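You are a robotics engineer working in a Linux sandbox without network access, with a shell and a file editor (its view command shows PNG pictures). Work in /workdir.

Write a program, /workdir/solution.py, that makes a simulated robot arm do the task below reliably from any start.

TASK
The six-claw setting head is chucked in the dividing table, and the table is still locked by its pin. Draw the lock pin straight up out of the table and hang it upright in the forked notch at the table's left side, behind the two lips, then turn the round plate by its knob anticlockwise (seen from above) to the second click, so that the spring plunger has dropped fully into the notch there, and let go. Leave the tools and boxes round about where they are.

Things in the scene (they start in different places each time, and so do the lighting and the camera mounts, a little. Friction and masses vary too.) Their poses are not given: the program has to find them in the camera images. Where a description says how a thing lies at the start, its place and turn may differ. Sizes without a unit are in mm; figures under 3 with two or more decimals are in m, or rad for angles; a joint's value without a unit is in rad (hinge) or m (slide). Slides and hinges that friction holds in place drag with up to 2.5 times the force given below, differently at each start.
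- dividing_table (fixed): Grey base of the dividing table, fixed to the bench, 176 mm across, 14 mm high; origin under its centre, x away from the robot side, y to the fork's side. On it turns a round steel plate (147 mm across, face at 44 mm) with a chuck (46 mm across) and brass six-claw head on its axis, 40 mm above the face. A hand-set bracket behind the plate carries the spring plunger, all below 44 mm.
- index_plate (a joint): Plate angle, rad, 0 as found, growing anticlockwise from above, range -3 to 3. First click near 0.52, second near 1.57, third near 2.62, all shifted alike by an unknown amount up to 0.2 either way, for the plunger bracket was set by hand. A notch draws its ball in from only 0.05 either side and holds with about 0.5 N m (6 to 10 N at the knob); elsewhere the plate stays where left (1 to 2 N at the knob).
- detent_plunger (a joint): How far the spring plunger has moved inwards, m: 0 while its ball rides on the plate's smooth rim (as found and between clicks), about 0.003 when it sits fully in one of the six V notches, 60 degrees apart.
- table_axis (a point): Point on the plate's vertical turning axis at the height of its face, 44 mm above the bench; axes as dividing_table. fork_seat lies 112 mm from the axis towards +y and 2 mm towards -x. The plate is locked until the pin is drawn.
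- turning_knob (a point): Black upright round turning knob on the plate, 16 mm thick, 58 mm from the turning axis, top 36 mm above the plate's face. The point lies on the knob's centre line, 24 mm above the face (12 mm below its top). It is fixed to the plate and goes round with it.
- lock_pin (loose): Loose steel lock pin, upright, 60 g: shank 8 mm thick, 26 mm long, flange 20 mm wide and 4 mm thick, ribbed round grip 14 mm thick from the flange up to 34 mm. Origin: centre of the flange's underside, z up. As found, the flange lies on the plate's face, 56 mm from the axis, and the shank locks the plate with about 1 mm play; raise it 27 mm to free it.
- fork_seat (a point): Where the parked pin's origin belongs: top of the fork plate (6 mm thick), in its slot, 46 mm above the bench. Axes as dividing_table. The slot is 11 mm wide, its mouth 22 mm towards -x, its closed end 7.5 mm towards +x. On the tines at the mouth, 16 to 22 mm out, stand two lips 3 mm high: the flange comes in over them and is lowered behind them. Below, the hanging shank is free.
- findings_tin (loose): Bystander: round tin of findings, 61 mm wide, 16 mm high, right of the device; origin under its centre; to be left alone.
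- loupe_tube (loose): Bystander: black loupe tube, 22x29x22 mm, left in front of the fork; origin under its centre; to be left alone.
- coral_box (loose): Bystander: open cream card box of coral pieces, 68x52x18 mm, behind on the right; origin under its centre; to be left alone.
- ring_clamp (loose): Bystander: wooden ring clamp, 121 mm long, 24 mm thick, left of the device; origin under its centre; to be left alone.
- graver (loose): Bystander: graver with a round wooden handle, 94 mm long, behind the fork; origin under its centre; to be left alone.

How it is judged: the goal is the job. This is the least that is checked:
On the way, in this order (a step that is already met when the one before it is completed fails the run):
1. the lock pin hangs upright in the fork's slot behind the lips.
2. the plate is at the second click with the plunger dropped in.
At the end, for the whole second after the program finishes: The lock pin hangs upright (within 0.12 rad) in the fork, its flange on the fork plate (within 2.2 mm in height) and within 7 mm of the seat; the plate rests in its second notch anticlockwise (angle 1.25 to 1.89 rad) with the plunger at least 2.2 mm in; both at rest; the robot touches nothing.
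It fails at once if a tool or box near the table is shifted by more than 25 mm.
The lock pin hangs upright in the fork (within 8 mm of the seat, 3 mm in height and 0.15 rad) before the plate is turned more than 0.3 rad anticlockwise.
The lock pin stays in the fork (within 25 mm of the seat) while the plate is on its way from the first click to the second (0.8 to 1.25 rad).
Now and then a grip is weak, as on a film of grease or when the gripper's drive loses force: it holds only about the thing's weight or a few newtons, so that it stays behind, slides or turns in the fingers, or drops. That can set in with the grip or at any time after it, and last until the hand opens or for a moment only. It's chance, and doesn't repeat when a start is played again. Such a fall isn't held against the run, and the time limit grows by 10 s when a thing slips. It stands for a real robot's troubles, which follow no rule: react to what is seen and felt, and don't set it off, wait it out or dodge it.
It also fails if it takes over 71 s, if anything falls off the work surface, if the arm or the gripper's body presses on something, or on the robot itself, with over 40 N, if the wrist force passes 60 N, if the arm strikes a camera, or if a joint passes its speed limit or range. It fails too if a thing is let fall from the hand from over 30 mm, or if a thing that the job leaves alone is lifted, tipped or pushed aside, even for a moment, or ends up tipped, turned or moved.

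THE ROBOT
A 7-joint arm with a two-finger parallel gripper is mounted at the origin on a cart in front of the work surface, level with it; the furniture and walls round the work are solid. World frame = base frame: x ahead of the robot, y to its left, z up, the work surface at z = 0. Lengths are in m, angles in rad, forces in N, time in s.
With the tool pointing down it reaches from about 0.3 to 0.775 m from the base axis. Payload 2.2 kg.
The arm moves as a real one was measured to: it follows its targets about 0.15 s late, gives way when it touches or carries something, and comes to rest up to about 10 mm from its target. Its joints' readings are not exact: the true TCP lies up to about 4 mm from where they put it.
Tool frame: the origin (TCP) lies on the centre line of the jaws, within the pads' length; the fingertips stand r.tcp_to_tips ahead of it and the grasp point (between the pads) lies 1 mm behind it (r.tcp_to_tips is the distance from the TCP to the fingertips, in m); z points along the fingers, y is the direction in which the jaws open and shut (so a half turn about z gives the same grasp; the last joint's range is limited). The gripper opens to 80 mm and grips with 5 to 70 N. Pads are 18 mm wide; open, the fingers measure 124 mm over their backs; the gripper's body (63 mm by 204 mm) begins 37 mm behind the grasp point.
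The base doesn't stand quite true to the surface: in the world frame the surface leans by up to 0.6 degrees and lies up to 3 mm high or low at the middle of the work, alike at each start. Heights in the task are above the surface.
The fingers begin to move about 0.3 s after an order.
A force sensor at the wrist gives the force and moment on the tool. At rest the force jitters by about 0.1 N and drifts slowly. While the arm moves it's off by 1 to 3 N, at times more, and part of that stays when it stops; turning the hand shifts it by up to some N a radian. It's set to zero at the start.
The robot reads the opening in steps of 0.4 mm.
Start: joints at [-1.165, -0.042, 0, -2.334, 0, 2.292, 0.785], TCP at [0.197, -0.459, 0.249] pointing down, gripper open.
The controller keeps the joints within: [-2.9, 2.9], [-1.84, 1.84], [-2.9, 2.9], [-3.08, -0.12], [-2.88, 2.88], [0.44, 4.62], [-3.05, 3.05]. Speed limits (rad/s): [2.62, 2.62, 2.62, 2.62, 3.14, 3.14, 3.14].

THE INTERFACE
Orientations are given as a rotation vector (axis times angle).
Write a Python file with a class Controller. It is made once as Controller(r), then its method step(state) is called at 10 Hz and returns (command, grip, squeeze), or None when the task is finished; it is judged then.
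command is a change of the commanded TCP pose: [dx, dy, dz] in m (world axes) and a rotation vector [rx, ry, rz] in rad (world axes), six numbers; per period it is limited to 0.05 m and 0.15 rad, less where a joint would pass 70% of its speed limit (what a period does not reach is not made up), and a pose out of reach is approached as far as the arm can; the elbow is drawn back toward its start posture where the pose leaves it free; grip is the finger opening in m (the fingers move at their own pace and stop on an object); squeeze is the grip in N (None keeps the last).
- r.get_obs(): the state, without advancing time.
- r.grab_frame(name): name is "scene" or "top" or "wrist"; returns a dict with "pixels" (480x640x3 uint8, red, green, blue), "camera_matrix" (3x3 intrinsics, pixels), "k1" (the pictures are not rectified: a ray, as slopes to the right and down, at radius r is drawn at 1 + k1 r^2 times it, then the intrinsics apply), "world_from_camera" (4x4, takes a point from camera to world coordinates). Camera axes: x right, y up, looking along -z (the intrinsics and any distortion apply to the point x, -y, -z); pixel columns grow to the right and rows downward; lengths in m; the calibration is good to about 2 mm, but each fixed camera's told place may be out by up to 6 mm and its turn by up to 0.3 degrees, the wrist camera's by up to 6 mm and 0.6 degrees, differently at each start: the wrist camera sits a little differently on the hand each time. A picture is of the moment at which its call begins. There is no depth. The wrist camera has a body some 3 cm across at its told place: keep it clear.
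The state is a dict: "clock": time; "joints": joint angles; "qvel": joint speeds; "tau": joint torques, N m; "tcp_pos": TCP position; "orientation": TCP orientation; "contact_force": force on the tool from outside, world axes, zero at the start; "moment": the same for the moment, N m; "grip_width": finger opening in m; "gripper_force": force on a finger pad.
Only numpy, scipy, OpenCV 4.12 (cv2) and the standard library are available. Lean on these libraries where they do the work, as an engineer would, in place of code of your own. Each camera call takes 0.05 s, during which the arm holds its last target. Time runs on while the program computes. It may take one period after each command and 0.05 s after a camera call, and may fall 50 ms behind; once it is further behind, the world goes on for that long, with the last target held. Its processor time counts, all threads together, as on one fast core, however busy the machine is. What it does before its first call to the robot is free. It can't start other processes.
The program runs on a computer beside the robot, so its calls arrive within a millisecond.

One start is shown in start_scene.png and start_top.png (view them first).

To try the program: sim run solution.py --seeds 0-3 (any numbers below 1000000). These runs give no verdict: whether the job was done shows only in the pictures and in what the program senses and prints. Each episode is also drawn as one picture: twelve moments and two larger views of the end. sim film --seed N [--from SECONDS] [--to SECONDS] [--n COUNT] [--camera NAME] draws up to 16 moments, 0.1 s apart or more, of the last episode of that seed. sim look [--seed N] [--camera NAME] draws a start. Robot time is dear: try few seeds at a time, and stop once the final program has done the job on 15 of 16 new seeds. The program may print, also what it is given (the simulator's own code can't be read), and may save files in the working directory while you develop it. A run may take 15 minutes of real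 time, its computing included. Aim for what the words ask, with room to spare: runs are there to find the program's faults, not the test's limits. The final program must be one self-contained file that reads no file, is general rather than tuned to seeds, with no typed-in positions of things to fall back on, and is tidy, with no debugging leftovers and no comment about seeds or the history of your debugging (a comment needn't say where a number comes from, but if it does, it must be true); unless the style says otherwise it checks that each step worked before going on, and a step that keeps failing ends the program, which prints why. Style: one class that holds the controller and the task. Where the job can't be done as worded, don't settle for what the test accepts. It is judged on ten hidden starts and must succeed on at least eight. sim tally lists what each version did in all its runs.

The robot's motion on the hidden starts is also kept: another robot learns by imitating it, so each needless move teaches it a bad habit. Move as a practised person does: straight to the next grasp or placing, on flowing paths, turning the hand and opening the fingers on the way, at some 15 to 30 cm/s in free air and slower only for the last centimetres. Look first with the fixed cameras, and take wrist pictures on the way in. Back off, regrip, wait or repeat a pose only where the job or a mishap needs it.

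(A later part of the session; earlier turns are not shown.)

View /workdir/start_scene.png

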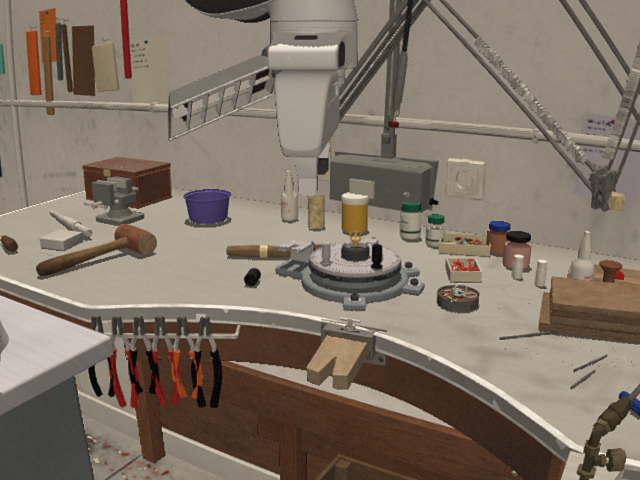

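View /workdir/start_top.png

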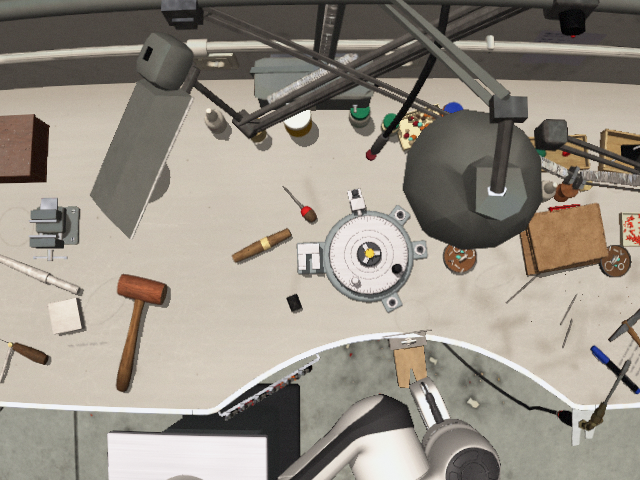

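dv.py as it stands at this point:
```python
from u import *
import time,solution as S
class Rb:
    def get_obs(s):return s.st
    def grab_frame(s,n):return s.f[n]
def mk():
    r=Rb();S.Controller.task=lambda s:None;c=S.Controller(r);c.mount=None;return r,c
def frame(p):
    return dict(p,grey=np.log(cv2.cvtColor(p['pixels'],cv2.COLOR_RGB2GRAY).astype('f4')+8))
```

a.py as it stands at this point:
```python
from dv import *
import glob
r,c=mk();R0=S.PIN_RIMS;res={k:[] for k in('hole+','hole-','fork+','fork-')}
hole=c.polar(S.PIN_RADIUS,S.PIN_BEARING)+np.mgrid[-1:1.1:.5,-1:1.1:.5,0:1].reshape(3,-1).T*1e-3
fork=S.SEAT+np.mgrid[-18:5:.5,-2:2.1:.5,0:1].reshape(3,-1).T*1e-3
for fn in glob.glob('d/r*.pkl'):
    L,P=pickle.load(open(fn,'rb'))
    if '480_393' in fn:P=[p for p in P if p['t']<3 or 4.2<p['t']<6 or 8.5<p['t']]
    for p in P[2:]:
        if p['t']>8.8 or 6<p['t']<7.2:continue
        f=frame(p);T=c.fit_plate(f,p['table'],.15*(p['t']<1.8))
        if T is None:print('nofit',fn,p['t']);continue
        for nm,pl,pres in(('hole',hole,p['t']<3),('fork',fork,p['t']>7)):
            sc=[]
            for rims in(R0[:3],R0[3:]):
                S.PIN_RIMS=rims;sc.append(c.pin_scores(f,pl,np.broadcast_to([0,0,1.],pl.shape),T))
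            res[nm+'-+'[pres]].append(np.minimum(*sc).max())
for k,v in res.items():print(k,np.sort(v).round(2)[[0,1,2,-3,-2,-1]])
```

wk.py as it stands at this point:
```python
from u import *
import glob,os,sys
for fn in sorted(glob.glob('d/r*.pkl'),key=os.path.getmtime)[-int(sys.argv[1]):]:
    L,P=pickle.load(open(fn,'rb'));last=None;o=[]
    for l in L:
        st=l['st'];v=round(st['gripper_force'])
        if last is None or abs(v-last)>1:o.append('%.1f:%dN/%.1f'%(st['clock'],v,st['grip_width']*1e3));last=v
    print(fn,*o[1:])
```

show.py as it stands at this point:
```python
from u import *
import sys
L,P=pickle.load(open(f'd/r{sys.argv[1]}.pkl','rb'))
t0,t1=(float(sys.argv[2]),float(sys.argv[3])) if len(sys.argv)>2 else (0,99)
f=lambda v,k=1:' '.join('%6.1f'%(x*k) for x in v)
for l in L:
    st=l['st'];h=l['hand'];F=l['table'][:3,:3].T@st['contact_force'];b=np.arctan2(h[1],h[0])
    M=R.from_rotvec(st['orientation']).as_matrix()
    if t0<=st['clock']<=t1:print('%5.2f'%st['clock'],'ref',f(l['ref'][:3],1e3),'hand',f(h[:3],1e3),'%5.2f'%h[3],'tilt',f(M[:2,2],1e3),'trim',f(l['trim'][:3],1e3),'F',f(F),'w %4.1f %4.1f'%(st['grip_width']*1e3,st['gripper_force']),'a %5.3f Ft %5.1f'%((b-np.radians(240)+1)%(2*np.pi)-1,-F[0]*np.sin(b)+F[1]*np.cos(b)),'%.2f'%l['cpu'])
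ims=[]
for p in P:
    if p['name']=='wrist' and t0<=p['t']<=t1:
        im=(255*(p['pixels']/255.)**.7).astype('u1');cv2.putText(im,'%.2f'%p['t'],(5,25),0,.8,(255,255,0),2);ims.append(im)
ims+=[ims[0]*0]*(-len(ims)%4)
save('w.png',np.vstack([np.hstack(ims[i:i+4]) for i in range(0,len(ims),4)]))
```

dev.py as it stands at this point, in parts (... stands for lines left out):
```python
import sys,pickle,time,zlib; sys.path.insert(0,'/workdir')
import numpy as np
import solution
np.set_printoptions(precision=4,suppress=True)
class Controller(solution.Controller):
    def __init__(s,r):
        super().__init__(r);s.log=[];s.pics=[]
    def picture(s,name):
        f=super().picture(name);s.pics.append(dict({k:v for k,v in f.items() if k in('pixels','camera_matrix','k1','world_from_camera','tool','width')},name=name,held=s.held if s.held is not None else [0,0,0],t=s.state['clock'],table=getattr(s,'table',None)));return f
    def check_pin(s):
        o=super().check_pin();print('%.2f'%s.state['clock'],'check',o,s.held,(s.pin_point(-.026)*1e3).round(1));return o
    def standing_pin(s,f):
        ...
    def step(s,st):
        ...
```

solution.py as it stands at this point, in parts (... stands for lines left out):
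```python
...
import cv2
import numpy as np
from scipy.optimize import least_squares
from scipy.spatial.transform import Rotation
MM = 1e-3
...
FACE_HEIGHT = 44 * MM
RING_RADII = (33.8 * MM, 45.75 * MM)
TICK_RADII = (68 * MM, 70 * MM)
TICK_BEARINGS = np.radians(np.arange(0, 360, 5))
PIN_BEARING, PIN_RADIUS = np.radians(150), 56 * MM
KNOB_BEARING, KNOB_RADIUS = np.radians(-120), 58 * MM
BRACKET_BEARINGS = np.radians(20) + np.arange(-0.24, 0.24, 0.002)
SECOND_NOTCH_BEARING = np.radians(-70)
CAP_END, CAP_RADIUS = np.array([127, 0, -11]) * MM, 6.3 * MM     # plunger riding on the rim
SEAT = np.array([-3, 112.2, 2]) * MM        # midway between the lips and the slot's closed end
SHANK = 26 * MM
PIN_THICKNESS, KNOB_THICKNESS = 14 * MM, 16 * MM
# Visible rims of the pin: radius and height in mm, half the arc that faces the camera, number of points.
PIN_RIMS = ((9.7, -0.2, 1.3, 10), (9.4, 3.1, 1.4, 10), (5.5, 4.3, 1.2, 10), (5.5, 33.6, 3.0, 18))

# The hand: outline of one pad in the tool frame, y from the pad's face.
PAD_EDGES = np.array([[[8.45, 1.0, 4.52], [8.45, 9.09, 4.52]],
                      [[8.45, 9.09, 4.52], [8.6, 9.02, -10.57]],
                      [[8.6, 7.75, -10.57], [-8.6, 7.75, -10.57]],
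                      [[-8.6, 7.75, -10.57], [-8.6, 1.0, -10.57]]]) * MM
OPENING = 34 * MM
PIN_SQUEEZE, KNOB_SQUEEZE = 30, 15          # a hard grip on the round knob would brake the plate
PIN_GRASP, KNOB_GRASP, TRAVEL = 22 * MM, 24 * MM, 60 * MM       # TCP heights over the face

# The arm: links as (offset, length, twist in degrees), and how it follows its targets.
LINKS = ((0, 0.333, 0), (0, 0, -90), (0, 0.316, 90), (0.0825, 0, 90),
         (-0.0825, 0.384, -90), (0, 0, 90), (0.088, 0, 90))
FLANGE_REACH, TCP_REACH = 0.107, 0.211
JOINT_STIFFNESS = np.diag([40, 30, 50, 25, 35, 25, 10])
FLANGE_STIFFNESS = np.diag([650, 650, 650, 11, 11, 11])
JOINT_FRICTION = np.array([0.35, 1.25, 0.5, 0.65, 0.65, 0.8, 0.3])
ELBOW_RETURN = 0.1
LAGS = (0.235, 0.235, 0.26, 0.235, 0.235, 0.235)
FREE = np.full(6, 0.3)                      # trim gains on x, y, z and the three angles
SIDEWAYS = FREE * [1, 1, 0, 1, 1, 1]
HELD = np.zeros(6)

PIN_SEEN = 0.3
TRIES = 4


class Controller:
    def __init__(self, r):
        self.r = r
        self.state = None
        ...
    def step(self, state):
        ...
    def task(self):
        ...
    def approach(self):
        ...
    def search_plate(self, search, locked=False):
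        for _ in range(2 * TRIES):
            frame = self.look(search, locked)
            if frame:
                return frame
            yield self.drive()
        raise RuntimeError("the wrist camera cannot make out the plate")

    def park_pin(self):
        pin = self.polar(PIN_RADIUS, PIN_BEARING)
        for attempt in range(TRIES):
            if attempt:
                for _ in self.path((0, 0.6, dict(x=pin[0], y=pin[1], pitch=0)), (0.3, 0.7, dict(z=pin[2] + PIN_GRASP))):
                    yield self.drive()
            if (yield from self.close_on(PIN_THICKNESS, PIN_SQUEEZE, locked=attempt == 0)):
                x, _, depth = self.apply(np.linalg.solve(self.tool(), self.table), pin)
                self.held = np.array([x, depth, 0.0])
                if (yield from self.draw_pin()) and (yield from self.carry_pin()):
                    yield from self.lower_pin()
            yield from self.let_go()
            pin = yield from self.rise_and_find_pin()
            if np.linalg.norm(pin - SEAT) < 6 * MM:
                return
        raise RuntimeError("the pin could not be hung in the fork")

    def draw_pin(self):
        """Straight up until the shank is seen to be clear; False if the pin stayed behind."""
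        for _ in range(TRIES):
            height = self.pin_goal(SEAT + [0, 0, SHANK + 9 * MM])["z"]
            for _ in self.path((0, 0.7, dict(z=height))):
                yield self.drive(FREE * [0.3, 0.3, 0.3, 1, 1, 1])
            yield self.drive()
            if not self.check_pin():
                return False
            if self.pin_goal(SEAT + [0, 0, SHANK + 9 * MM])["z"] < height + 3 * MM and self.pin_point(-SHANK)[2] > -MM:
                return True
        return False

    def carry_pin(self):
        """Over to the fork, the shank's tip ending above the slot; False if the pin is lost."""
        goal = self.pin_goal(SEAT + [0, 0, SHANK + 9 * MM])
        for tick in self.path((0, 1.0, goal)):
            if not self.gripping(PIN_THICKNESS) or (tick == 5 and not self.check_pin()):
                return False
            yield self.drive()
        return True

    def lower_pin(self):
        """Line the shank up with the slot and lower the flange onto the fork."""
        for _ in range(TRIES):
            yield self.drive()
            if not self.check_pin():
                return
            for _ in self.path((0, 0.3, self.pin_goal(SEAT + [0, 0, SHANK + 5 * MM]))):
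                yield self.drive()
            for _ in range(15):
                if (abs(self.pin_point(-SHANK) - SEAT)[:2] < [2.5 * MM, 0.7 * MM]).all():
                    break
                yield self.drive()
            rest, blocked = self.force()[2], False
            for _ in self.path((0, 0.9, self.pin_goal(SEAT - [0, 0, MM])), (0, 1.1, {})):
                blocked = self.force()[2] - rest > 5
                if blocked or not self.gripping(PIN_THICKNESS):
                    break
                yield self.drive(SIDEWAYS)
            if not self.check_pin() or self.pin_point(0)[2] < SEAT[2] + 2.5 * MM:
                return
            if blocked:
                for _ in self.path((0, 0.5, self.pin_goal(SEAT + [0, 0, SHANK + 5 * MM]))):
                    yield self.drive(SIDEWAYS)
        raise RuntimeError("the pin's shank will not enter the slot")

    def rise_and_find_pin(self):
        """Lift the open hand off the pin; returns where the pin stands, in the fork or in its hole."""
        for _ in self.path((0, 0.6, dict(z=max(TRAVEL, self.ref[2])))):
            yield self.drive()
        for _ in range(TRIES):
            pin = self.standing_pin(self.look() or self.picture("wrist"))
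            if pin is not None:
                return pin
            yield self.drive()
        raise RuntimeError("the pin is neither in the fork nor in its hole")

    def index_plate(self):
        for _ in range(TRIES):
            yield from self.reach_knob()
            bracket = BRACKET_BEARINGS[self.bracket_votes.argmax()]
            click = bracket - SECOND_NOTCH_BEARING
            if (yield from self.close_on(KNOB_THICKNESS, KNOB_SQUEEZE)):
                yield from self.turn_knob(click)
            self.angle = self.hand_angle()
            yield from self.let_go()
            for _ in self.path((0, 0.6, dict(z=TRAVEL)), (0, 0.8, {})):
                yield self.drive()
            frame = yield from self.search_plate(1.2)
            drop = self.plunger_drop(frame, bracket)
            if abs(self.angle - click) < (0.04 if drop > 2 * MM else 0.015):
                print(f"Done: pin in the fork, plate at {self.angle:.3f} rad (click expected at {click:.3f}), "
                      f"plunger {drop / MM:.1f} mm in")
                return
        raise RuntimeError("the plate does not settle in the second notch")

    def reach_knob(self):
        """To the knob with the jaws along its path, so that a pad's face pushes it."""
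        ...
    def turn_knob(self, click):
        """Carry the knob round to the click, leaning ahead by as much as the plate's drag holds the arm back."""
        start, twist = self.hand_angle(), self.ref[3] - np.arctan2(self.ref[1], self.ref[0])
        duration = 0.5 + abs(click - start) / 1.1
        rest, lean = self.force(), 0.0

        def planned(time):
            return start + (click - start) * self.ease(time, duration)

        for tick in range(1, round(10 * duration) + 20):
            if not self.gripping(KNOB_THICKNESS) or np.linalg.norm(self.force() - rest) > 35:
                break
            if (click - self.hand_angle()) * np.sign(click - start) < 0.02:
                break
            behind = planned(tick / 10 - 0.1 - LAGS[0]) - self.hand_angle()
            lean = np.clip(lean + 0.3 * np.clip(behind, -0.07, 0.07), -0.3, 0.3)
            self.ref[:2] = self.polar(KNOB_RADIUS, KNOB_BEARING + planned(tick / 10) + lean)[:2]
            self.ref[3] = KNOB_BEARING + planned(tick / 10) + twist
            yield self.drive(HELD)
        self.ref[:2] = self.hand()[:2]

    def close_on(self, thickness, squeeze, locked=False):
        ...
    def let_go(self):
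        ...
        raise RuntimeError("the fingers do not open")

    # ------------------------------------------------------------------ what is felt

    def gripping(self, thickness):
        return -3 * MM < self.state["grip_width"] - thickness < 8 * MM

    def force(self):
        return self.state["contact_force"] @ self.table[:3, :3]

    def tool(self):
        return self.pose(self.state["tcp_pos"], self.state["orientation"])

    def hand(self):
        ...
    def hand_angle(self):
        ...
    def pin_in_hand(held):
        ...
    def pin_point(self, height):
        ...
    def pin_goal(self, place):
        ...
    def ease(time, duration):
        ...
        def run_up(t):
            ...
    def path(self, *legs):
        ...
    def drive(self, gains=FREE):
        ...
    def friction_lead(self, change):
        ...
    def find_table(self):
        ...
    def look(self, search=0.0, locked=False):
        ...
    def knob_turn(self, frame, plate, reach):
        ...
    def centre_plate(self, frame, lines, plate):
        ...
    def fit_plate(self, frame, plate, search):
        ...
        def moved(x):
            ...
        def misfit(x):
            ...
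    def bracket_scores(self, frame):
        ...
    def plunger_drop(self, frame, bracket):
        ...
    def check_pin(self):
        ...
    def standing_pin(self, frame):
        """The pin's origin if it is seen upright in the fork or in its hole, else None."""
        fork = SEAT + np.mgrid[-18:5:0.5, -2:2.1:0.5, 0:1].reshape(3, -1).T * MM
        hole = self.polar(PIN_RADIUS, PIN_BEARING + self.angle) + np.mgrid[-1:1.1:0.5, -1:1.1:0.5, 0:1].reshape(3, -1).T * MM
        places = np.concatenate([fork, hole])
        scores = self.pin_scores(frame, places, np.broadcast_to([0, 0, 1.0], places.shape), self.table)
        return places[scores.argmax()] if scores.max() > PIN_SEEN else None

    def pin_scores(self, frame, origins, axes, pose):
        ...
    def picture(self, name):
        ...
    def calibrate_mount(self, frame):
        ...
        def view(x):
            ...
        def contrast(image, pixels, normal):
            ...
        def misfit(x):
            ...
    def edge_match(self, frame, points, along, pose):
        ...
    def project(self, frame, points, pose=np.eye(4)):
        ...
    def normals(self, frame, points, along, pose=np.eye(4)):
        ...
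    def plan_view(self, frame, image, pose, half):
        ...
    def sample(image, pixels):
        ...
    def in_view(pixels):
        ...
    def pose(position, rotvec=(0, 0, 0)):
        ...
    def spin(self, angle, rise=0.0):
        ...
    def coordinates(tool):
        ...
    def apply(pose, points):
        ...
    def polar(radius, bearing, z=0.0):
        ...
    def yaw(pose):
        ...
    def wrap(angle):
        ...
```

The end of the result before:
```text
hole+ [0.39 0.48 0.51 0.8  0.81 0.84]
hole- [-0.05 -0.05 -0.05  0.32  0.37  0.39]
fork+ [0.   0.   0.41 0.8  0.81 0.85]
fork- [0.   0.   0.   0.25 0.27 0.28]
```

```bash
cd /workdir; cat > a.py <<'E'
from dv import *
import glob
r,c=mk();res={0:[],1:[]}
h=c.polar(S.PIN_RADIUS,S.PIN_BEARING);a=np.arange(8)*np.pi/4
for fn in glob.glob('d/r*.pkl'):
    L,P=pickle.load(open(fn,'rb'))
    for p in P[2:]:
        if p['t']>8.2 or 3<p['t']<4.2:continue
        f=frame(p);T=c.fit_plate(f,p['table'],.15*(p['t']<1.8))
        v=c.sample(f['grey'],c.project(f,h+c.polar(.002,a),T));w=c.sample(f['grey'],c.project(f,h+c.polar(.013,a),T))
        if v.min()>0:res[p['t']<3].append((np.exp(np.median(v))-8,np.median(v)-np.median(w)))
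for k,v in res.items():v=np.array(v);print(k,v.min(0),v.max(0))
E
python3 a.py
```

```text
0 [ 8.4873 -1.8034] [67.2692 -0.0655]
1 [44.927  -1.0399] [75.5565 -0.0625]
```

```bash
cd /workdir; python3 - <<'E'
s=open('solution.py').read()
def rep(a,b):
    global s
    assert s.count(a)==1,a
    s=s.replace(a,b)
def between(a,b,new):
    global s
    i=s.index(a);j=s.index(b,i);s=s[:i]+new+s[j:]
between("    def park_pin(","    def index_plate(",'''    def park_pin(self):
        pin = self.polar(PIN_RADIUS, PIN_BEARING)
        for attempt in range(TRIES):
            if attempt:
                for _ in self.path((0, 0.6, dict(x=pin[0], y=pin[1], pitch=0)),
                                   (0.2, 0.7, dict(z=pin[2] + PIN_GRASP))):
                    yield self.drive()
            if (yield from self.draw_pin(pin, untouched=attempt == 0)) and (yield from self.carry_pin()):
                yield from self.lower_pin()
            yield from self.let_go()
            pin = yield from self.rise_and_find_pin()
            if np.linalg.norm(pin - SEAT) < 6 * MM:
                return
        raise RuntimeError("the pin could not be hung in the fork")

    def draw_pin(self, pin, untouched):
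        """Grip the pin and pull it straight up; a grip that feels weak at the outset is taken afresh."""
        for attempt in range(TRIES):
            if not (yield from self.close_on(PIN_THICKNESS, PIN_SQUEEZE, locked=untouched and attempt == 0)):
                return False
            x, _, depth = self.apply(np.linalg.solve(self.tool(), self.table), pin)
            self.held, grasp = np.array([x, depth, 0.0]), self.ref[2]
            for tick in self.path((0, 0.7, dict(z=self.pin_goal(ABOVE_SEAT)["z"])), (0, 0.8, {})):
                if 1 < tick <= 4 and self.grip_is_weak():
                    break
                yield self.drive(GUIDED)
            else:
                return self.check_pin()
            for _ in self.path((0, 0.2, dict(z=grasp))):
                yield self.drive(HELD)
            yield from self.let_go()
        raise RuntimeError("the fingers get no firm grip on the pin")

    def carry_pin(self):
        """Over to the fork, first rising by whatever the pin has slid down; False if it is lost."""
        for _ in range(TRIES):
            goal = self.pin_goal(ABOVE_SEAT)
            if goal["z"] > self.ref[2] + 3 * MM:
                for _ in self.path((0, 0.4, dict(z=goal["z"])), (0, 0.6, {})):
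                    yield self.drive(GUIDED)
                if not self.check_pin():
                    return False
                continue
            rest = self.force()
            for tick in self.path((0, 1.0, goal)):
                if self.grip_is_weak():
                    self.squeeze = FULL_SQUEEZE
                if tick == 5 or np.linalg.norm(self.force() - rest) > 8:
                    self.check_pin()
                if not self.gripping(PIN_THICKNESS):
                    return False
                if self.pin_goal(ABOVE_SEAT)["z"] > goal["z"] + 4 * MM:
                    break
                yield self.drive()
            else:
                yield self.drive()
                return self.check_pin()
        raise RuntimeError("the pin keeps sliding in the fingers")

    def lower_pin(self):
        """Line the shank up with the slot and lower the flange onto the fork, unless the pin is lost."""
        for _ in range(TRIES):
            if self.pin_point(-SHANK)[2] > SEAT[2] - 4 * MM:
                for _ in self.path((0, 0.3, self.pin_goal(SEAT + [0, 0, SHANK + 5 * MM]))):
                    yield self.drive()
                for _ in range(15):
                    if (abs(self.pin_point(-SHANK) - SEAT)[:2] < [2.5 * MM, 0.7 * MM]).all():
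                        break
                    yield self.drive()
            rest = self.force()[2]
            for _ in self.path((0, 0.9, self.pin_goal(SEAT - [0, 0, MM])), (0, 1.1, {})):
                if self.force()[2] - rest > 5 or not self.gripping(PIN_THICKNESS):
                    break
                yield self.drive(SIDEWAYS)
            if not self.check_pin() or self.pin_point(0)[2] < SEAT[2] + 4 * MM:
                return
        raise RuntimeError("the pin's shank will not enter the slot")

    def rise_and_find_pin(self):
        """Lift the open hand off the pin; returns where the pin stands, in the fork or in its hole."""
        if self.ref[2] < TRAVEL - 5 * MM:
            for _ in self.path((0, 0.6, dict(z=TRAVEL))):
                yield self.drive()
        for _ in range(TRIES):
            pin = self.standing_pin(self.look() or self.picture("wrist"))
            if pin is not None:
                return pin
            yield self.drive()
        raise RuntimeError("the pin has fallen: it stands neither in the fork nor in its hole")

''')
rep("SHANK = 26 * MM\n","SHANK = 26 * MM\nABOVE_SEAT = SEAT + [0, 0, SHANK + 9 * MM]  # the shank's tip clears the plate and the lips\n")
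rep("PIN_SQUEEZE, KNOB_SQUEEZE = 30, 15          # a hard grip on the round knob would brake the plate\n","PIN_SQUEEZE, FULL_SQUEEZE = 30, 70\nKNOB_SQUEEZE = 15                           # a hard grip on the round knob would brake the plate\n")
rep("SIDEWAYS = FREE","GUIDED = FREE * [0.3, 0.3, 0.3, 1, 1, 1]\nSIDEWAYS = FREE")
rep('''    def force(self):''','''    def grip_is_weak(self):
        return self.state["gripper_force"] < 0.6 * PIN_SQUEEZE

    def force(self):''')
rep('''            if (click - self.hand_angle()) * np.sign(click - start) < 0.02:
                break
            behind = planned(tick / 10 - 0.1 - LAGS[0]) - self.hand_angle()
''','''            angle, stalled = self.hand_angle(), abs(self.hand_angle() - angle) < 0.005
            if (click - angle) * np.sign(click - start) < (0.04 if stalled and tick > 8 else 0.02):
                break
            behind = planned(tick / 10 - 0.1 - LAGS[0]) - angle
''')
rep("rest, lean = self.force(), 0.0","rest, angle, lean = self.force(), start, 0.0")
rep("(0, 0.6, dict(z=TRAVEL)), (0, 0.8, {})","(0, 0.6, dict(z=TRAVEL)), (0, 0.9, {})")
between("        fork = SEAT + np.mgrid","        scores = self.pin_scores(frame, places",'''        places = SEAT + np.mgrid[-18:5:0.5, -2:2.1:0.5, 0:1].reshape(3, -1).T * MM
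        hole = self.polar(PIN_RADIUS, PIN_BEARING + self.angle) + np.mgrid[-2:3, -2:3, 0:1].reshape(3, -1).T * MM / 2
        if np.median(self.sample(frame["pixels"], self.project(frame, hole, self.table))) > 33:     # black if empty
            places = np.concatenate([places, hole])
''')
rep("PIN_SEEN = 0.3\n","PIN_SEEN = 0.42                             # least edge match that counts as the pin\n")
open('solution.py','w').write(s)
E
cat > inj.py <<'E'
import sys; sys.path.insert(0,'/workdir')
import dev, numpy as np
MODE=open('/workdir/mode').read().split()
class Controller(dev.Controller):
    """Fault injection: the orders to the fingers are tampered with."""
    def __init__(s,r):
        super().__init__(r);s.n=0;s.prev=1;s.k=0;s.kk=0;s.done=set()
    def step(s,st):
        st=dict(st)
        if s.n==1 and s.grip==0 and st['grip_width']<.0152 and('stay' in MODE or 'slide' in MODE):st['gripper_force']=30.
        o=super().step(st)
        if o is None:return o
        c,g,q=o
        if g==0 and s.prev:s.n+=1;s.k=0
        s.prev=g;s.k+=1;h=s.hand()
        if g==0 and s.n==1:
            if 'stay' in MODE and h[2]<.04:g=.0148
            if 'slide' in MODE and s.k<9:g=.0148
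            if 'late' in MODE and h[1]>.1 and s.ref[2]<.05:g=.02
            if 'drop' in MODE and (s.ref[1]>.035):g=.02
        if g==0 and q==15 and 'knob' in MODE and 'k' not in s.done:
            if s.hand_angle()>.25:g=.07;s.kk=1
        elif s.kk:s.done.add('k')
        if 'miss' in MODE and s.n==1 and h[1]>.1 and 'm' not in s.done:
            s.done.add('m');s.held=s.held+0;s.off=1
        return c,g,q
E
for m in "stay knob:20" "slide:21" "late:22"; do echo ${m%:*} > mode; echo == $m; sim run inj.py --seeds ${m#*:} | grep -v -e drawn -e '^1 run'; done; echo == real; sim run dev.py --seeds 5 | grep -v drawn; python3 wk.py 4
```

```text
== stay knob:20
seed 20: ran (22.65 s)
  peaks (forces smoothed over 0.04 s; joint_speed as a share of its limit): {'wrist_N': 20.83, 'joint_speed': 0.39}
  printed:
    4.00 check True [-0.0006  0.0222  0.    ] [-48.9  27.6  14.8]
    4.85 stands [-0.049   0.0275  0.    ]
    7.15 check True [-0.0031  0.0216  0.    ] [-52.9  26.8  14.6]
    7.60 check True [-0.0031  0.0216  0.    ] [-49.5  36.4  11.6]
    8.35 check True [-0.0031  0.0216  0.    ] [ -2.3 115.5   9.9]
    10.40 check True [-0.0031  0.0216  0.    ] [ -2.3 112.1 -24. ]
    11.45 stands [-0.002   0.1122  0.002 ]
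    Done: pin in the fork, plate at 1.533 rad (click expected at 1.531), plunger 3.5 mm in
    log 523_241
== slide:21
seed 21: ran (16.15 s)
  peaks (forces smoothed over 0.04 s; joint_speed as a share of its limit): {'wrist_N': 20.8, 'joint_speed': 0.39}
  printed:
    4.00 check True [-0.0011  0.0315  0.    ] [-50.2  27.2   5. ]
    4.65 check True [-0.0011  0.0315  0.    ] [-50.5  27.5  11.5]
    5.10 check True [-0.0011  0.0315  0.    ] [-46.9  36.   12.3]
    5.85 check True [-0.0011  0.0315  0.    ] [ -3.  114.4   9.4]
    7.60 check True [-0.0011  0.0315  0.    ] [ -1.9 111.7 -23.9]
    8.65 stands [-0.0015  0.1122  0.002 ]
    Done: pin in the fork, plate at 1.625 rad (click expected at 1.621), plunger 3.9 mm in
    log 531_289
== late:22
seed 22: ran (15.0 s)
  peaks (forces smoothed over 0.04 s; joint_speed as a share of its limit): {'wrist_N': 19.82, 'joint_speed': 0.39}
  printed:
    3.80 check True [-0.0008  0.0212  0.    ] [-50.   27.1  14.4]
    4.25 check True [-0.0008  0.0212  0.    ] [-46.5  36.8  12. ]
    5.00 check True [-0.0008  0.0212  0.    ] [ -2.6 114.6  10.5]
    6.55 check True [-0.0008  0.0212  0.    ] [ -2.1 111.2 -25.3]
    7.30 stands [-0.0035  0.1132  0.002 ]
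    Done: pin in the fork, plate at 1.556 rad (click expected at 1.559), plunger 3.8 mm in
    log 482_318
== real
seed 5: ran (15.3 s)
  peaks (forces smoothed over 0.04 s; joint_speed as a share of its limit): {'wrist_N': 19.97, 'joint_speed': 0.39}
  printed:
    3.80 check True [-0.0011  0.0211  0.    ] [-49.7  27.2  14.6]
    4.25 check True [-0.0011  0.0211  0.    ] [-48.1  37.   12. ]
    5.00 check True [-0.0011  0.0211  0.    ] [ -2.6 114.5  10.2]
    6.75 check True [-0.0011  0.0211  0.    ] [ -2.3 111.5 -24. ]
    7.80 stands [-0.002   0.1117  0.002 ]
    Done: pin in the fork, plate at 1.394 rad (click expected at 1.399), plunger 3.8 mm in
    log 470_326
1 run
d/r523_241.pkl 3.1:30N/15.1 4.3:0N/0.4 6.3:24N/13.6 6.5:30N/13.2 10.8:0N/19.3 14.3:15N/15.5 15.5:9N/22.3 15.7:2N/41.6 15.8:0N/51.4 18.3:15N/15.5 20.4:0N/21.9
d/r531_289.pkl 3.1:30N/15.1 8.1:0N/19.3 11.5:15N/15.5 13.9:0N/21.9
d/r482_318.pkl 3.0:22N/13.6 3.1:30N/13.2 6.0:0N/18.1 10.2:15N/15.5 12.8:0N/21.9
d/r470_326.pkl 3.0:22N/13.6 3.1:30N/13.2 7.2:0N/19.3 10.7:15N/15.5 13.1:0N/21.9
```

```bash
cd /workdir; python3 - <<'E'
s=open('solution.py').read()
def rep(a,b):
    global s
    assert s.count(a)==1,a
    s=s.replace(a,b)
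rep('''        for _ in range(TRIES):
            if self.pin_point(-SHANK)[2] > SEAT[2] - 4 * MM:
                for _ in self.path((0, 0.3, self.pin_goal(SEAT + [0, 0, SHANK + 5 * MM]))):
                    yield self.drive()
                for _ in range(15):
                    if (abs(self.pin_point(-SHANK) - SEAT)[:2] < [2.5 * MM, 0.7 * MM]).all():
                        break
                    yield self.drive()
            rest = self.force()[2]
            for _ in self.path((0, 0.9, self.pin_goal(SEAT - [0, 0, MM])), (0, 1.1, {})):''','''        seat = SEAT
        for aside in (0, -1.5 * MM, 1.5 * MM, 0):
            if self.pin_point(-SHANK)[2] > SEAT[2] - 4 * MM:
                seat = SEAT + [0, aside, 0]
                for _ in self.path((0, 0.3, self.pin_goal(seat + [0, 0, SHANK + 5 * MM]))):
                    yield self.drive()
                for _ in range(15):
                    if (abs(self.pin_point(-SHANK) - seat - [0, 0, 5 * MM]) < np.array([2.5, 0.7, 4]) * MM).all():
                        break
                    yield self.drive()
            rest = self.force()[2]
            for _ in self.path((0, 0.9, self.pin_goal(seat - [0, 0, MM])), (0, 1.1, {})):''')
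open('solution.py','w').write(s)
s=open('inj.py').read()
s=s.replace("        o=super().step(st)","        if 'felt' in MODE and s.n==1 and s.k>6:st['gripper_force']=min(st['gripper_force'],11.)\n        o=super().step(st)")
s=s.replace("class Controller(","import solution\nif 'miss' in MODE:solution.SEAT=solution.SEAT+[0,.0025,0]\nclass Controller(")
open('inj.py','w').write(s)
E
for m in "felt miss:23" "drop:24"; do echo ${m%:*} > mode; echo == $m; sim run inj.py --seeds ${m#*:} | grep -v  -e '^1 run'|tee out; n=$(grep -o 'log .*' out | cut -c5-); [ "${m#*:}" = 23 ] && python3 show.py $n 2.8 11.5 | cut -c1-150; done; python3 show.py $n 3.7 99 >/dev/null
```

View /workdir/w.png

```text
== felt miss:23
seed 23: ran (16.85 s)
  peaks (forces smoothed over 0.04 s; joint_speed as a share of its limit): {'wrist_N': 21.41, 'joint_speed': 0.39}
  printed:
    5.15 check True [-0.0003  0.0224  0.    ] [-48.1  26.8  14.3]
    5.60 check True [-0.0003  0.0224  0.    ] [-47.4  36.6  11.8]
    6.35 check True [-0.0003  0.0224  0.    ] [ -2.  114.5   9.2]
    8.20 check True [-0.0003  0.0224  0.    ] [ -2.2 113.9 -23.9]
    9.25 stands [-0.003   0.1142  0.002 ]
    Done: pin in the fork, plate at 1.634 rad (click expected at 1.639), plunger 3.7 mm in
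    log 507_329
seed 23 drawn, picture: /workdir/pics/film_24_23.png
 2.90 ref  -48.5   28.0   22.0 hand  -48.4   27.4   21.0  0.01 tilt    0.2   -2.3 trim    1.3   -0.4    2.0 F   -1.3    0.7   -0.1 w 23.1  0.0 a 4.720
 3.00 ref  -48.5   28.0   22.7 hand  -48.3   27.7   20.9  0.01 tilt   -0.0   -2.2 trim    1.3   -0.4    2.0 F   -1.5    0.7    1.2 w 13.6 20.9 a 4.716
 3.10 ref  -48.5   28.0   26.7 hand  -48.3   27.6   21.0  0.00 tilt   -0.0   -2.3 trim    1.2   -0.4    2.1 F   -1.4    1.0   -0.4 w 13.2 30.0 a 4.716
 3.20 ref  -48.5   28.0   28.5 hand  -48.1   27.6   21.4  0.00 tilt    0.5   -2.6 trim    1.2   -0.4    2.1 F   -2.0    1.6   -0.9 w 13.2 11.0 a 4.715
 3.30 ref  -48.5   28.0   22.0 hand  -47.9   27.8   23.1  0.00 tilt   -0.1   -2.4 trim    1.2   -0.4    2.1 F   -1.7    0.7   -0.8 w 13.2 11.0 a 4.710
 3.40 ref  -48.5   28.0   22.0 hand  -47.8   27.7   26.3 -0.00 tilt   -1.7   -2.5 trim    1.2   -0.4    2.1 F   -2.6    2.1   -0.3 w 13.2 11.0 a 4.712
 3.50 ref  -48.5   28.0   22.0 hand  -47.9   28.1   26.1 -0.00 tilt   -1.8   -1.9 trim    1.2   -0.4    2.1 F   -0.7    1.4   -0.4 w 13.2 11.0 a 4.706
 3.60 ref  -48.5   28.0   22.0 hand  -48.4   28.0   23.9 -0.00 tilt   -2.7   -1.0 trim    1.2   -0.4    2.1 F   -1.5    0.6   -0.8 w 13.2 11.0 a 4.712
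 3.70 ref  -48.5   28.0   22.0 hand  -48.6   27.8   22.7 -0.00 tilt   -2.4   -0.6 trim    1.2   -0.4    2.1 F   -1.5    0.9   -1.0 w 13.2 11.0 a 4.716
 3.80 ref  -48.5   28.0   22.0 hand  -48.3   27.7   22.7 -0.00 tilt   -1.2   -1.0 trim    1.2   -0.3    1.9 F   -1.5    0.8    0.2 w 19.3  0.0 a 4.715
 3.90 ref  -48.5   28.0   22.0 hand  -48.2   27.8   22.7 -0.00 tilt   -0.7   -1.3 trim    1.1   -0.2    1.7 F   -1.6    0.7    0.1 w 29.1  0.0 a 4.713
 4.00 ref  -48.5   28.0   22.0 hand  -48.1   27.8   22.6 -0.00 tilt   -0.5   -1.2 trim    1.1   -0.1    1.6 F   -1.5    0.8    0.1 w 33.3  0.0 a 4.712
 4.10 ref  -48.5   28.0   22.0 hand  -48.1   27.8   22.5 -0.00 tilt   -0.5   -1.0 trim    1.0   -0.1    1.5 F   -1.6    0.9   -0.1 w 34.0  0.0 a 4.712
 4.25 ref  -48.5   28.0   22.0 hand  -48.2   27.9   22.4 -0.00 tilt   -0.5   -0.7 trim    0.9   -0.0    1.4 F   -1.2    0.9    0.1 w 23.1  0.0 a 4.712
 4.35 ref  -48.5   28.0   22.7 hand  -48.2   27.9   22.4 -0.00 tilt   -0.5   -0.6 trim    0.9   -0.0    1.4 F   -1.5    0.5    0.7 w 13.6 20.9 a 4.712
 4.45 ref  -48.5   28.0   26.9 hand  -48.2   27.8   22.4 -0.00 tilt   -0.3   -0.4 trim    0.9    0.0    1.4 F   -1.9    0.8    1.2 w 13.2 30.0 a 4.712
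 4.55 ref  -48.5   28.0   35.4 hand  -48.2   27.8   22.4 -0.00 tilt   -0.2   -0.3 trim    0.9    0.0    1.3 F   -1.4    1.2    1.0 w 13.2 30.0 a 4.712
 4.65 ref  -48.5   28.0   45.9 hand  -48.0   27.6   23.1 -0.00 tilt   -0.2   -0.9 trim    0.9    0.0    1.4 F   -1.5    1.4   -1.2 w 13.2 30.0 a 4.715
 4.75 ref  -48.5   28.0   54.5 hand  -47.7   27.6   27.7 -0.00 tilt   -1.1   -0.9 trim    0.8    0.1    1.5 F   -1.7    2.1   -1.0 w 13.2 30.0 a 4.712
 4.85 ref  -48.5   28.0   58.7 hand  -46.9   27.8   37.0  0.00 tilt   -2.3   -0.4 trim    0.7    0.1    1.7 F   -3.5    2.3   -2.2 w 13.2 30.0 a 4.700
 4.95 ref  -48.5   28.0   59.4 hand  -46.7   27.7   48.6 -0.00 tilt   -3.5   -0.5 trim    0.7    0.1    1.7 F   -2.1    0.7    0.3 w 13.2 30.0 a 4.700
 5.05 ref  -48.5   28.0   59.4 hand  -46.5   27.1   58.4 -0.00 tilt   -1.2   -3.0 trim    0.5    0.2    1.5 F   -1.2    1.8    0.8 w 13.2 30.0 a 4.708
 5.15 ref  -48.2   28.5   59.4 hand  -47.6   27.1   62.7 -0.00 tilt   -1.3   -3.3 trim    0.5    0.5    0.5 F   -1.5    1.0    0.2 w 13.2 30.0 a 4.719
 5.30 ref  -46.3   32.1   59.4 hand  -50.2   27.9   61.3 -0.00 tilt   -4.9   -0.1 trim    1.0    0.3    0.3 F   -1.7    0.7   -0.6 w 13.2 30.0 a 4.729
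 5.40 ref  -41.7   40.5   59.4 hand  -50.9   28.6   60.7 -0.00 tilt   -5.9    1.7 trim    1.5    0.1    0.2 F   -1.5    0.4   -0.8 w 13.2 30.0 a 4.724
 5.50 ref  -34.5   53.8   59.4 hand  -50.2   30.8   60.6 -0.00 tilt   -5.0    3.5 trim    2.0    0.0    0.0 F   -1.8    0.3   -1.0 w 13.2 30.0 a 4.686
 5.60 ref  -25.6   70.1   59.4 hand  -46.8   36.6   60.2  0.00 tilt   -2.9    4.0 trim    2.4    0.1   -0.0 F   -1.5   -0.2   -1.5 w 13.2 30.0 a 4.572
 5.75 ref  -16.8   86.4   59.4 hand  -36.1   53.7   59.5  0.01 tilt    1.8    2.2 trim    2.8    0.2   -0.1 F   -1.9    1.6   -0.3 w 13.2 30.0 a 4.258
 5.85 ref   -9.5   99.7   59.4 hand  -29.1   66.1   59.0  0.01 tilt    4.8    1.4 trim    2.9    0.2    0.0 F   -1.4    0.4   -0.2 w 13.2 30.0 a 4.080
 5.95 ref   -5.0  108.1   59.4 hand  -20.7   81.4   59.1  0.01 tilt    7.0    1.0 trim    3.0    0.0    0.0 F   -4.2   -0.3    0.0 w 13.2 30.0 a 3.914
 6.05 ref   -3.0  111.7   59.4 hand  -12.2   97.7   59.5  0.01 tilt    7.7    1.4 trim    2.9   -0.4    0.0 F   -1.9    1.4   -0.2 w 13.2 30.0 a 3.789
 6.15 ref   -2.7  112.2   59.4 hand   -5.8  110.2   59.4  0.01 tilt    6.8    2.4 trim    2.4   -1.3   -0.0 F   -0.6    1.9    0.8 w 13.2 30.0 a 3.718
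 6.25 ref   -2.7  112.2   59.4 hand   -2.3  115.4   58.8  0.00 tilt    4.7    2.8 trim    1.8   -2.3    0.2 F   -1.1    1.6   -0.4 w 13.2 30.0 a 3.685
 6.35 ref   -2.7  112.7   58.6 hand   -1.6  114.6   57.6 -0.00 tilt    2.1    1.8 trim    1.5   -2.3    0.5 F   -0.2    1.1   -1.5 w 13.2 30.0 a 3.680
 6.50 ref   -2.7  114.2   56.2 hand   -2.1  110.2   57.4 -0.01 tilt   -0.5   -0.3 trim    1.5   -1.5    0.8 F   -1.8    0.5   -0.5 w 13.2 30.0 a 3.684
 6.60 ref   -2.7  114.7   55.4 hand   -2.1  110.1   57.4 -0.01 tilt   -0.6   -0.4 trim    1.5   -0.9    1.0 F   -1.3    0.5   -0.7 w 13.2 30.0 a 3.684
 6.70 ref   -2.7  114.7   55.4 hand   -2.2  111.0   57.0 -0.01 tilt   -1.3   -0.1 trim    1.5   -0.3    1.0 F   -0.8    1.0   -0.1 w 13.2 30.0 a 3.685
 6.80 ref   -2.7  114.7   55.4 hand   -2.2  112.6   55.8 -0.00 tilt   -2.0    0.4 trim    1.5    0.1    0.9 F   -1.2    0.8   -0.3 w 13.2 30.0 a 3.685
 6.90 ref   -2.7  114.7   55.4 hand   -2.0  113.8   55.1 -0.00 tilt   -1.6    0.4 trim    1.4    0.2    1.0 F   -1.1    1.0   -0.8 w 13.2 30.0 a 3.683
 7.00 ref   -2.7  114.7   55.4 hand   -1.9  114.2   55.0 -0.00 tilt   -1.1    0.2 trim    1.2    0.4    1.1 F   -1.2    0.7   -0.6 w 13.2 30.0 a 3.682
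 7.10 ref   -2.7  114.7   55.1 hand   -2.2  114.2   54.7 -0.00 tilt   -0.7    0.1 trim    1.1    0.5    1.1 F   -1.2    0.7   -0.6 w 13.2 30.0 a 3.684
 7.20 ref   -2.7  114.7   53.3 hand   -2.4  114.3   54.4 -0.00 tilt   -0.4    0.0 trim    1.1    0.6    1.1 F   -1.3    0.8   -1.0 w 13.2 30.0 a 3.686
 7.30 ref   -2.7  114.7   49.1 hand   -2.6  114.4   54.2  0.00 tilt   -0.1   -0.0 trim    1.1    0.6    1.1 F   -1.4    0.7   -0.7 w 13.2 30.0 a 3.688
 7.40 ref   -2.7  114.7   42.9 hand   -2.9  114.7   53.7  0.00 tilt   -0.1    0.0 trim    1.1    0.6    1.1 F   -1.2    1.2   -0.4 w 13.2 30.0 a 3.691
 7.50 ref   -2.7  114.7   35.9 hand   -3.5  115.1   51.8  0.00 tilt   -0.2    0.4 trim    1.3    0.5    1.1 F   -1.0    1.4   -0.7 w 13.2 30.0 a 3.695
 7.60 ref   -2.7  114.7   29.6 hand   -3.8  114.9   47.5  0.00 tilt   -0.1    0.4 trim    1.4    0.4    1.1 F   -0.0   -0.3    0.0 w 13.2 30.0 a 3.698
 7.70 ref   -2.7  114.7   25.5 hand   -4.4  114.2   40.7 -0.00 tilt   -0.6    0.6 trim    1.7    0.5    1.1 F   -0.6    0.9   -1.1 w 13.2 30.0 a 3.704
 7.80 ref   -2.7  114.7   23.7 hand   -4.8  114.3   32.9 -0.00 tilt   -0.7    1.0 trim    2.1    0.4    1.1 F   -1.5    0.2   -0.9 w 13.2 30.0 a 3.707
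 7.90 ref   -2.7  114.7   23.4 hand   -4.2  114.3   26.7 -0.00 tilt   -0.3    0.9 trim    2.4    0.4    1.1 F   -1.8   -0.5   -0.7 w 13.2 30.0 a 3.702
 8.00 ref   -2.7  114.7   23.4 hand   -2.5  114.1   24.7 -0.00 tilt    2.2   -0.5 trim    2.2    0.6    1.1 F   -0.9    0.9   -0.6 w 13.2 30.0 a 3.687
 8.10 ref   -2.7  114.7   23.4 hand   -1.8  114.2   24.6  0.00 tilt    2.5   -1.3 trim    2.0    0.8    1.1 F   -1.8    0.4    0.4 w 13.2 30.0 a 3.681
 8.20 ref   -2.7  114.7   23.4 hand   -1.9  114.2   24.5  0.00 tilt    2.3   -2.1 trim    2.0    0.8    1.1 F   -1.6    0.3    0.6 w 13.2 30.0 a 3.682
 8.35 ref   -2.7  114.7   23.4 hand   -1.9  114.2   24.5  0.00 tilt    2.0   -2.8 trim    2.0    0.8    1.1 F   -1.7    0.2    1.3 w 13.2 30.0 a 3.681
 8.45 ref   -2.7  114.7   23.4 hand   -1.8  114.2   24.5  0.00 tilt    1.9   -3.2 trim    2.0    0.8    1.1 F   -1.7    0.4    1.2 w 13.2 30.0 a 3.681
 8.55 ref   -2.7  114.7   23.4 hand   -1.8  114.2   24.5  0.00 tilt    1.7   -3.6 trim    2.0    0.8    1.1 F   -2.1    0.6    1.4 w 13.2 30.0 a 3.681
 8.65 ref   -2.7  114.7   24.4 hand   -1.8  114.5   24.5  0.00 tilt    1.6   -3.7 trim    1.7    0.9    0.7 F   -1.2    1.2   -0.3 w 19.3  0.0 a 3.681
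 8.75 ref   -2.7  114.7   30.5 hand   -1.7  115.0   24.5  0.00 tilt    1.7   -3.5 trim    1.5    0.9    0.5 F   -1.3    0.9    0.1 w 29.1  0.0 a 3.680
 8.85 ref   -2.7  114.7   41.7 hand   -1.7  115.1   24.5  0.00 tilt    1.7   -3.5 trim    1.3    0.8    0.5 F   -1.7    1.0   -0.3 w 33.3  0.0 a 3.680
 8.95 ref   -2.7  114.7   52.8 hand   -1.8  114.8   25.5  0.00 tilt    1.1   -3.5 trim    1.2    0.9    0.7 F   -0.8    0.6   -1.1 w 34.0  0.0 a 3.681
 9.05 ref   -2.7  114.7   58.9 hand   -1.3  114.3   32.0 -0.00 tilt    0.4   -3.7 trim    1.0    1.0    1.2 F   -1.3    1.1   -1.1 w 34.0  0.0 a 3.677
 9.15 ref   -2.7  114.7   60.0 hand   -0.2  114.0   44.3 -0.00 tilt    1.1   -4.4 trim    0.7    1.2    1.4 F   -0.2    1.3   -0.7 w 34.0  0.0 a 3.667
 9.25 ref   -2.8  114.2   60.0 hand    0.5  114.0   57.2 -0.00 tilt    0.7   -4.4 trim    0.1    1.5    0.8 F    0.2    1.6    0.2 w 34.0  0.0 a 3.661
 9.40 ref   -3.3  111.0   60.0 hand   -2.1  114.8   64.7 -0.00 tilt   -2.2   -2.8 trim    0.2    1.4   -0.3 F   -0.9    0.9    0.8 w 34.0  0.0 a 3.684
 9.50 ref   -4.6  103.3   60.0 hand   -4.6  115.0   62.9 -0.01 tilt   -6.5   -0.0 trim    0.6    1.2   -0.7 F   -1.6    0.8   -0.2 w 34.0  0.0 a 3.705
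 9.60 ref   -6.5   91.2   60.0 hand   -6.6  113.2   61.5 -0.02 tilt   -8.4    3.4 trim    1.2    0.8   -0.7 F   -1.7    2.5   -1.0 w 34.0  0.0 a 3.724
 9.70 ref   -8.8   76.3   60.0 hand   -7.1  107.4   61.1 -0.06 tilt   -3.8    3.0 trim    1.5    0.5   -0.9 F   -1.6    2.9   -0.6 w 34.0  0.0 a 3.731
 9.80 ref  -11.3   61.0   60.0 hand   -8.1   96.6   61.2 -0.14 tilt   -0.3    1.7 trim    1.7    0.3   -1.0 F    0.4    1.2   -0.1 w 34.0  0.0 a 3.749
 9.90 ref  -13.7   45.7   60.0 hand  -10.3   81.7   61.4 -0.25 tilt    0.9    0.7 trim    1.9    0.3   -1.2 F   -2.2    0.5    1.3 w 34.0  0.0 a 3.791
10.00 ref  -16.2   30.3   60.0 hand  -13.4   65.4   61.4 -0.39 tilt    1.3    0.2 trim    2.3    0.3   -1.3 F   -1.0   -0.2   -0.7 w 34.0  0.0 a 3.868
10.10 ref  -18.6   15.0   60.0 hand  -16.6   49.8   60.5 -0.53 tilt    1.0    0.4 trim    2.8    0.3   -1.4 F    1.6    1.2   -0.0 w 34.0  0.0 a 3.986
10.20 ref  -21.1   -0.4   60.0 hand  -17.7   34.5   59.5 -0.67 tilt    2.1   -1.5 trim    3.1    0.4   -1.3 F    0.6    0.1    0.6 w 34.0  0.0 a 4.139
10.30 ref  -23.5  -15.7   60.0 hand  -18.6   19.2   58.6 -0.81 tilt    2.0   -4.1 trim    3.2    0.5   -1.1 F    0.2   -0.3    0.1 w 34.0  0.0 a 4.436
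10.40 ref  -25.8  -30.1   60.0 hand  -20.7    4.0   58.1 -0.96 tilt   -1.5   -4.1 trim    3.3    0.6   -0.8 F    0.9    0.5    0.0 w 34.0  0.0 a 5.044
10.50 ref  -27.6  -41.2   60.0 hand  -23.0  -10.9   58.4 -1.10 tilt   -3.4   -4.2 trim    3.3    0.7   -0.7 F   -0.0    0.6    0.6 w 34.0  0.0 a -0.60
10.60 ref  -28.6  -47.7   59.4 hand  -25.3  -25.2   59.0 -1.24 tilt   -4.6   -4.2 trim    3.4    0.7   -0.5 F    2.0   -0.3   -1.0 w 34.0  0.0 a -0.26
10.70 ref  -29.0  -50.0   56.7 hand  -27.2  -38.7   59.5 -1.39 tilt   -5.0   -3.5 trim    3.5    0.7   -0.5 F   -0.0   -1.7    1.5 w 34.0  0.0 a -0.08
10.85 ref  -29.0  -50.2   51.4 hand  -28.7  -49.4   59.1 -1.58 tilt   -4.6   -0.4 trim    3.5    0.7   -0.3 F   -0.4   -1.5   -0.9 w 34.0  0.0 a -0.00
10.95 ref  -29.0  -50.2   44.0 hand  -28.3  -50.5   57.4 -1.70 tilt   -2.1    3.4 trim    3.4    0.7   -0.3 F    0.8   -2.1   -0.8 w 34.0  0.0 a 0.012
11.05 ref  -29.0  -50.2   36.1 hand  -28.5  -49.3   53.7 -1.83 tilt   -2.2    8.9 trim    3.3    0.5   -0.1 F   -0.8   -1.3    0.1 w 34.0  0.0 a 0.000
11.15 ref  -29.0  -50.2   29.6 hand  -28.5  -47.9   47.6 -1.96 tilt   -1.5   10.6 trim    3.1    0.1    0.0 F    0.3   -2.4    0.1 w 34.0  0.0 a -0.01
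11.25 ref  -29.0  -50.2   25.6 hand  -28.7  -46.9   39.5 -2.06 tilt   -1.5    9.4 trim    2.9   -0.4    0.2 F    0.2   -1.0    1.7 w 34.0  0.0 a -0.02
11.35 ref  -29.0  -50.2   24.1 hand  -29.4  -47.5   31.4 -2.12 tilt   -2.8    6.3 trim    2.9   -0.9    0.6 F   -2.0   -1.8    0.0 w 34.0  0.0 a -0.03
11.45 ref  -29.0  -50.2   24.0 hand  -29.5  -48.8   25.6 -2.14 tilt   -4.9    1.0 trim    3.0   -1.1    1.1 F    0.6   -0.8   -0.3 w 34.0  0.0 a -0.02
== drop:24
seed 24: ran (9.6 s)
  peaks (forces smoothed over 0.04 s; joint_speed as a share of its limit): {'wrist_N': 1.63, 'joint_speed': 0.18}
  printed:
    3.80 check True [-0.0014  0.0215  0.    ] [-50.9  26.7  14.5]
    4.25 check True [-0.0014  0.0215  0.    ] [-47.2  37.   12.3]
    5.00 check True [-0.0014  0.0215  0.    ] [ -4.6 114.4  11.1]
    6.95 check True [-0.0014  0.0215  0.    ] [ -2.1 111.4 -25.8]
    7.70 stands None
    7.85 stands None
    8.00 stands None
    8.15 stands None
    Stopped: the pin has fallen: it stands neither in the fork nor in its hole
    log 499_328
seed 24 drawn, picture: /workdir/pics/film_25_24.png
```

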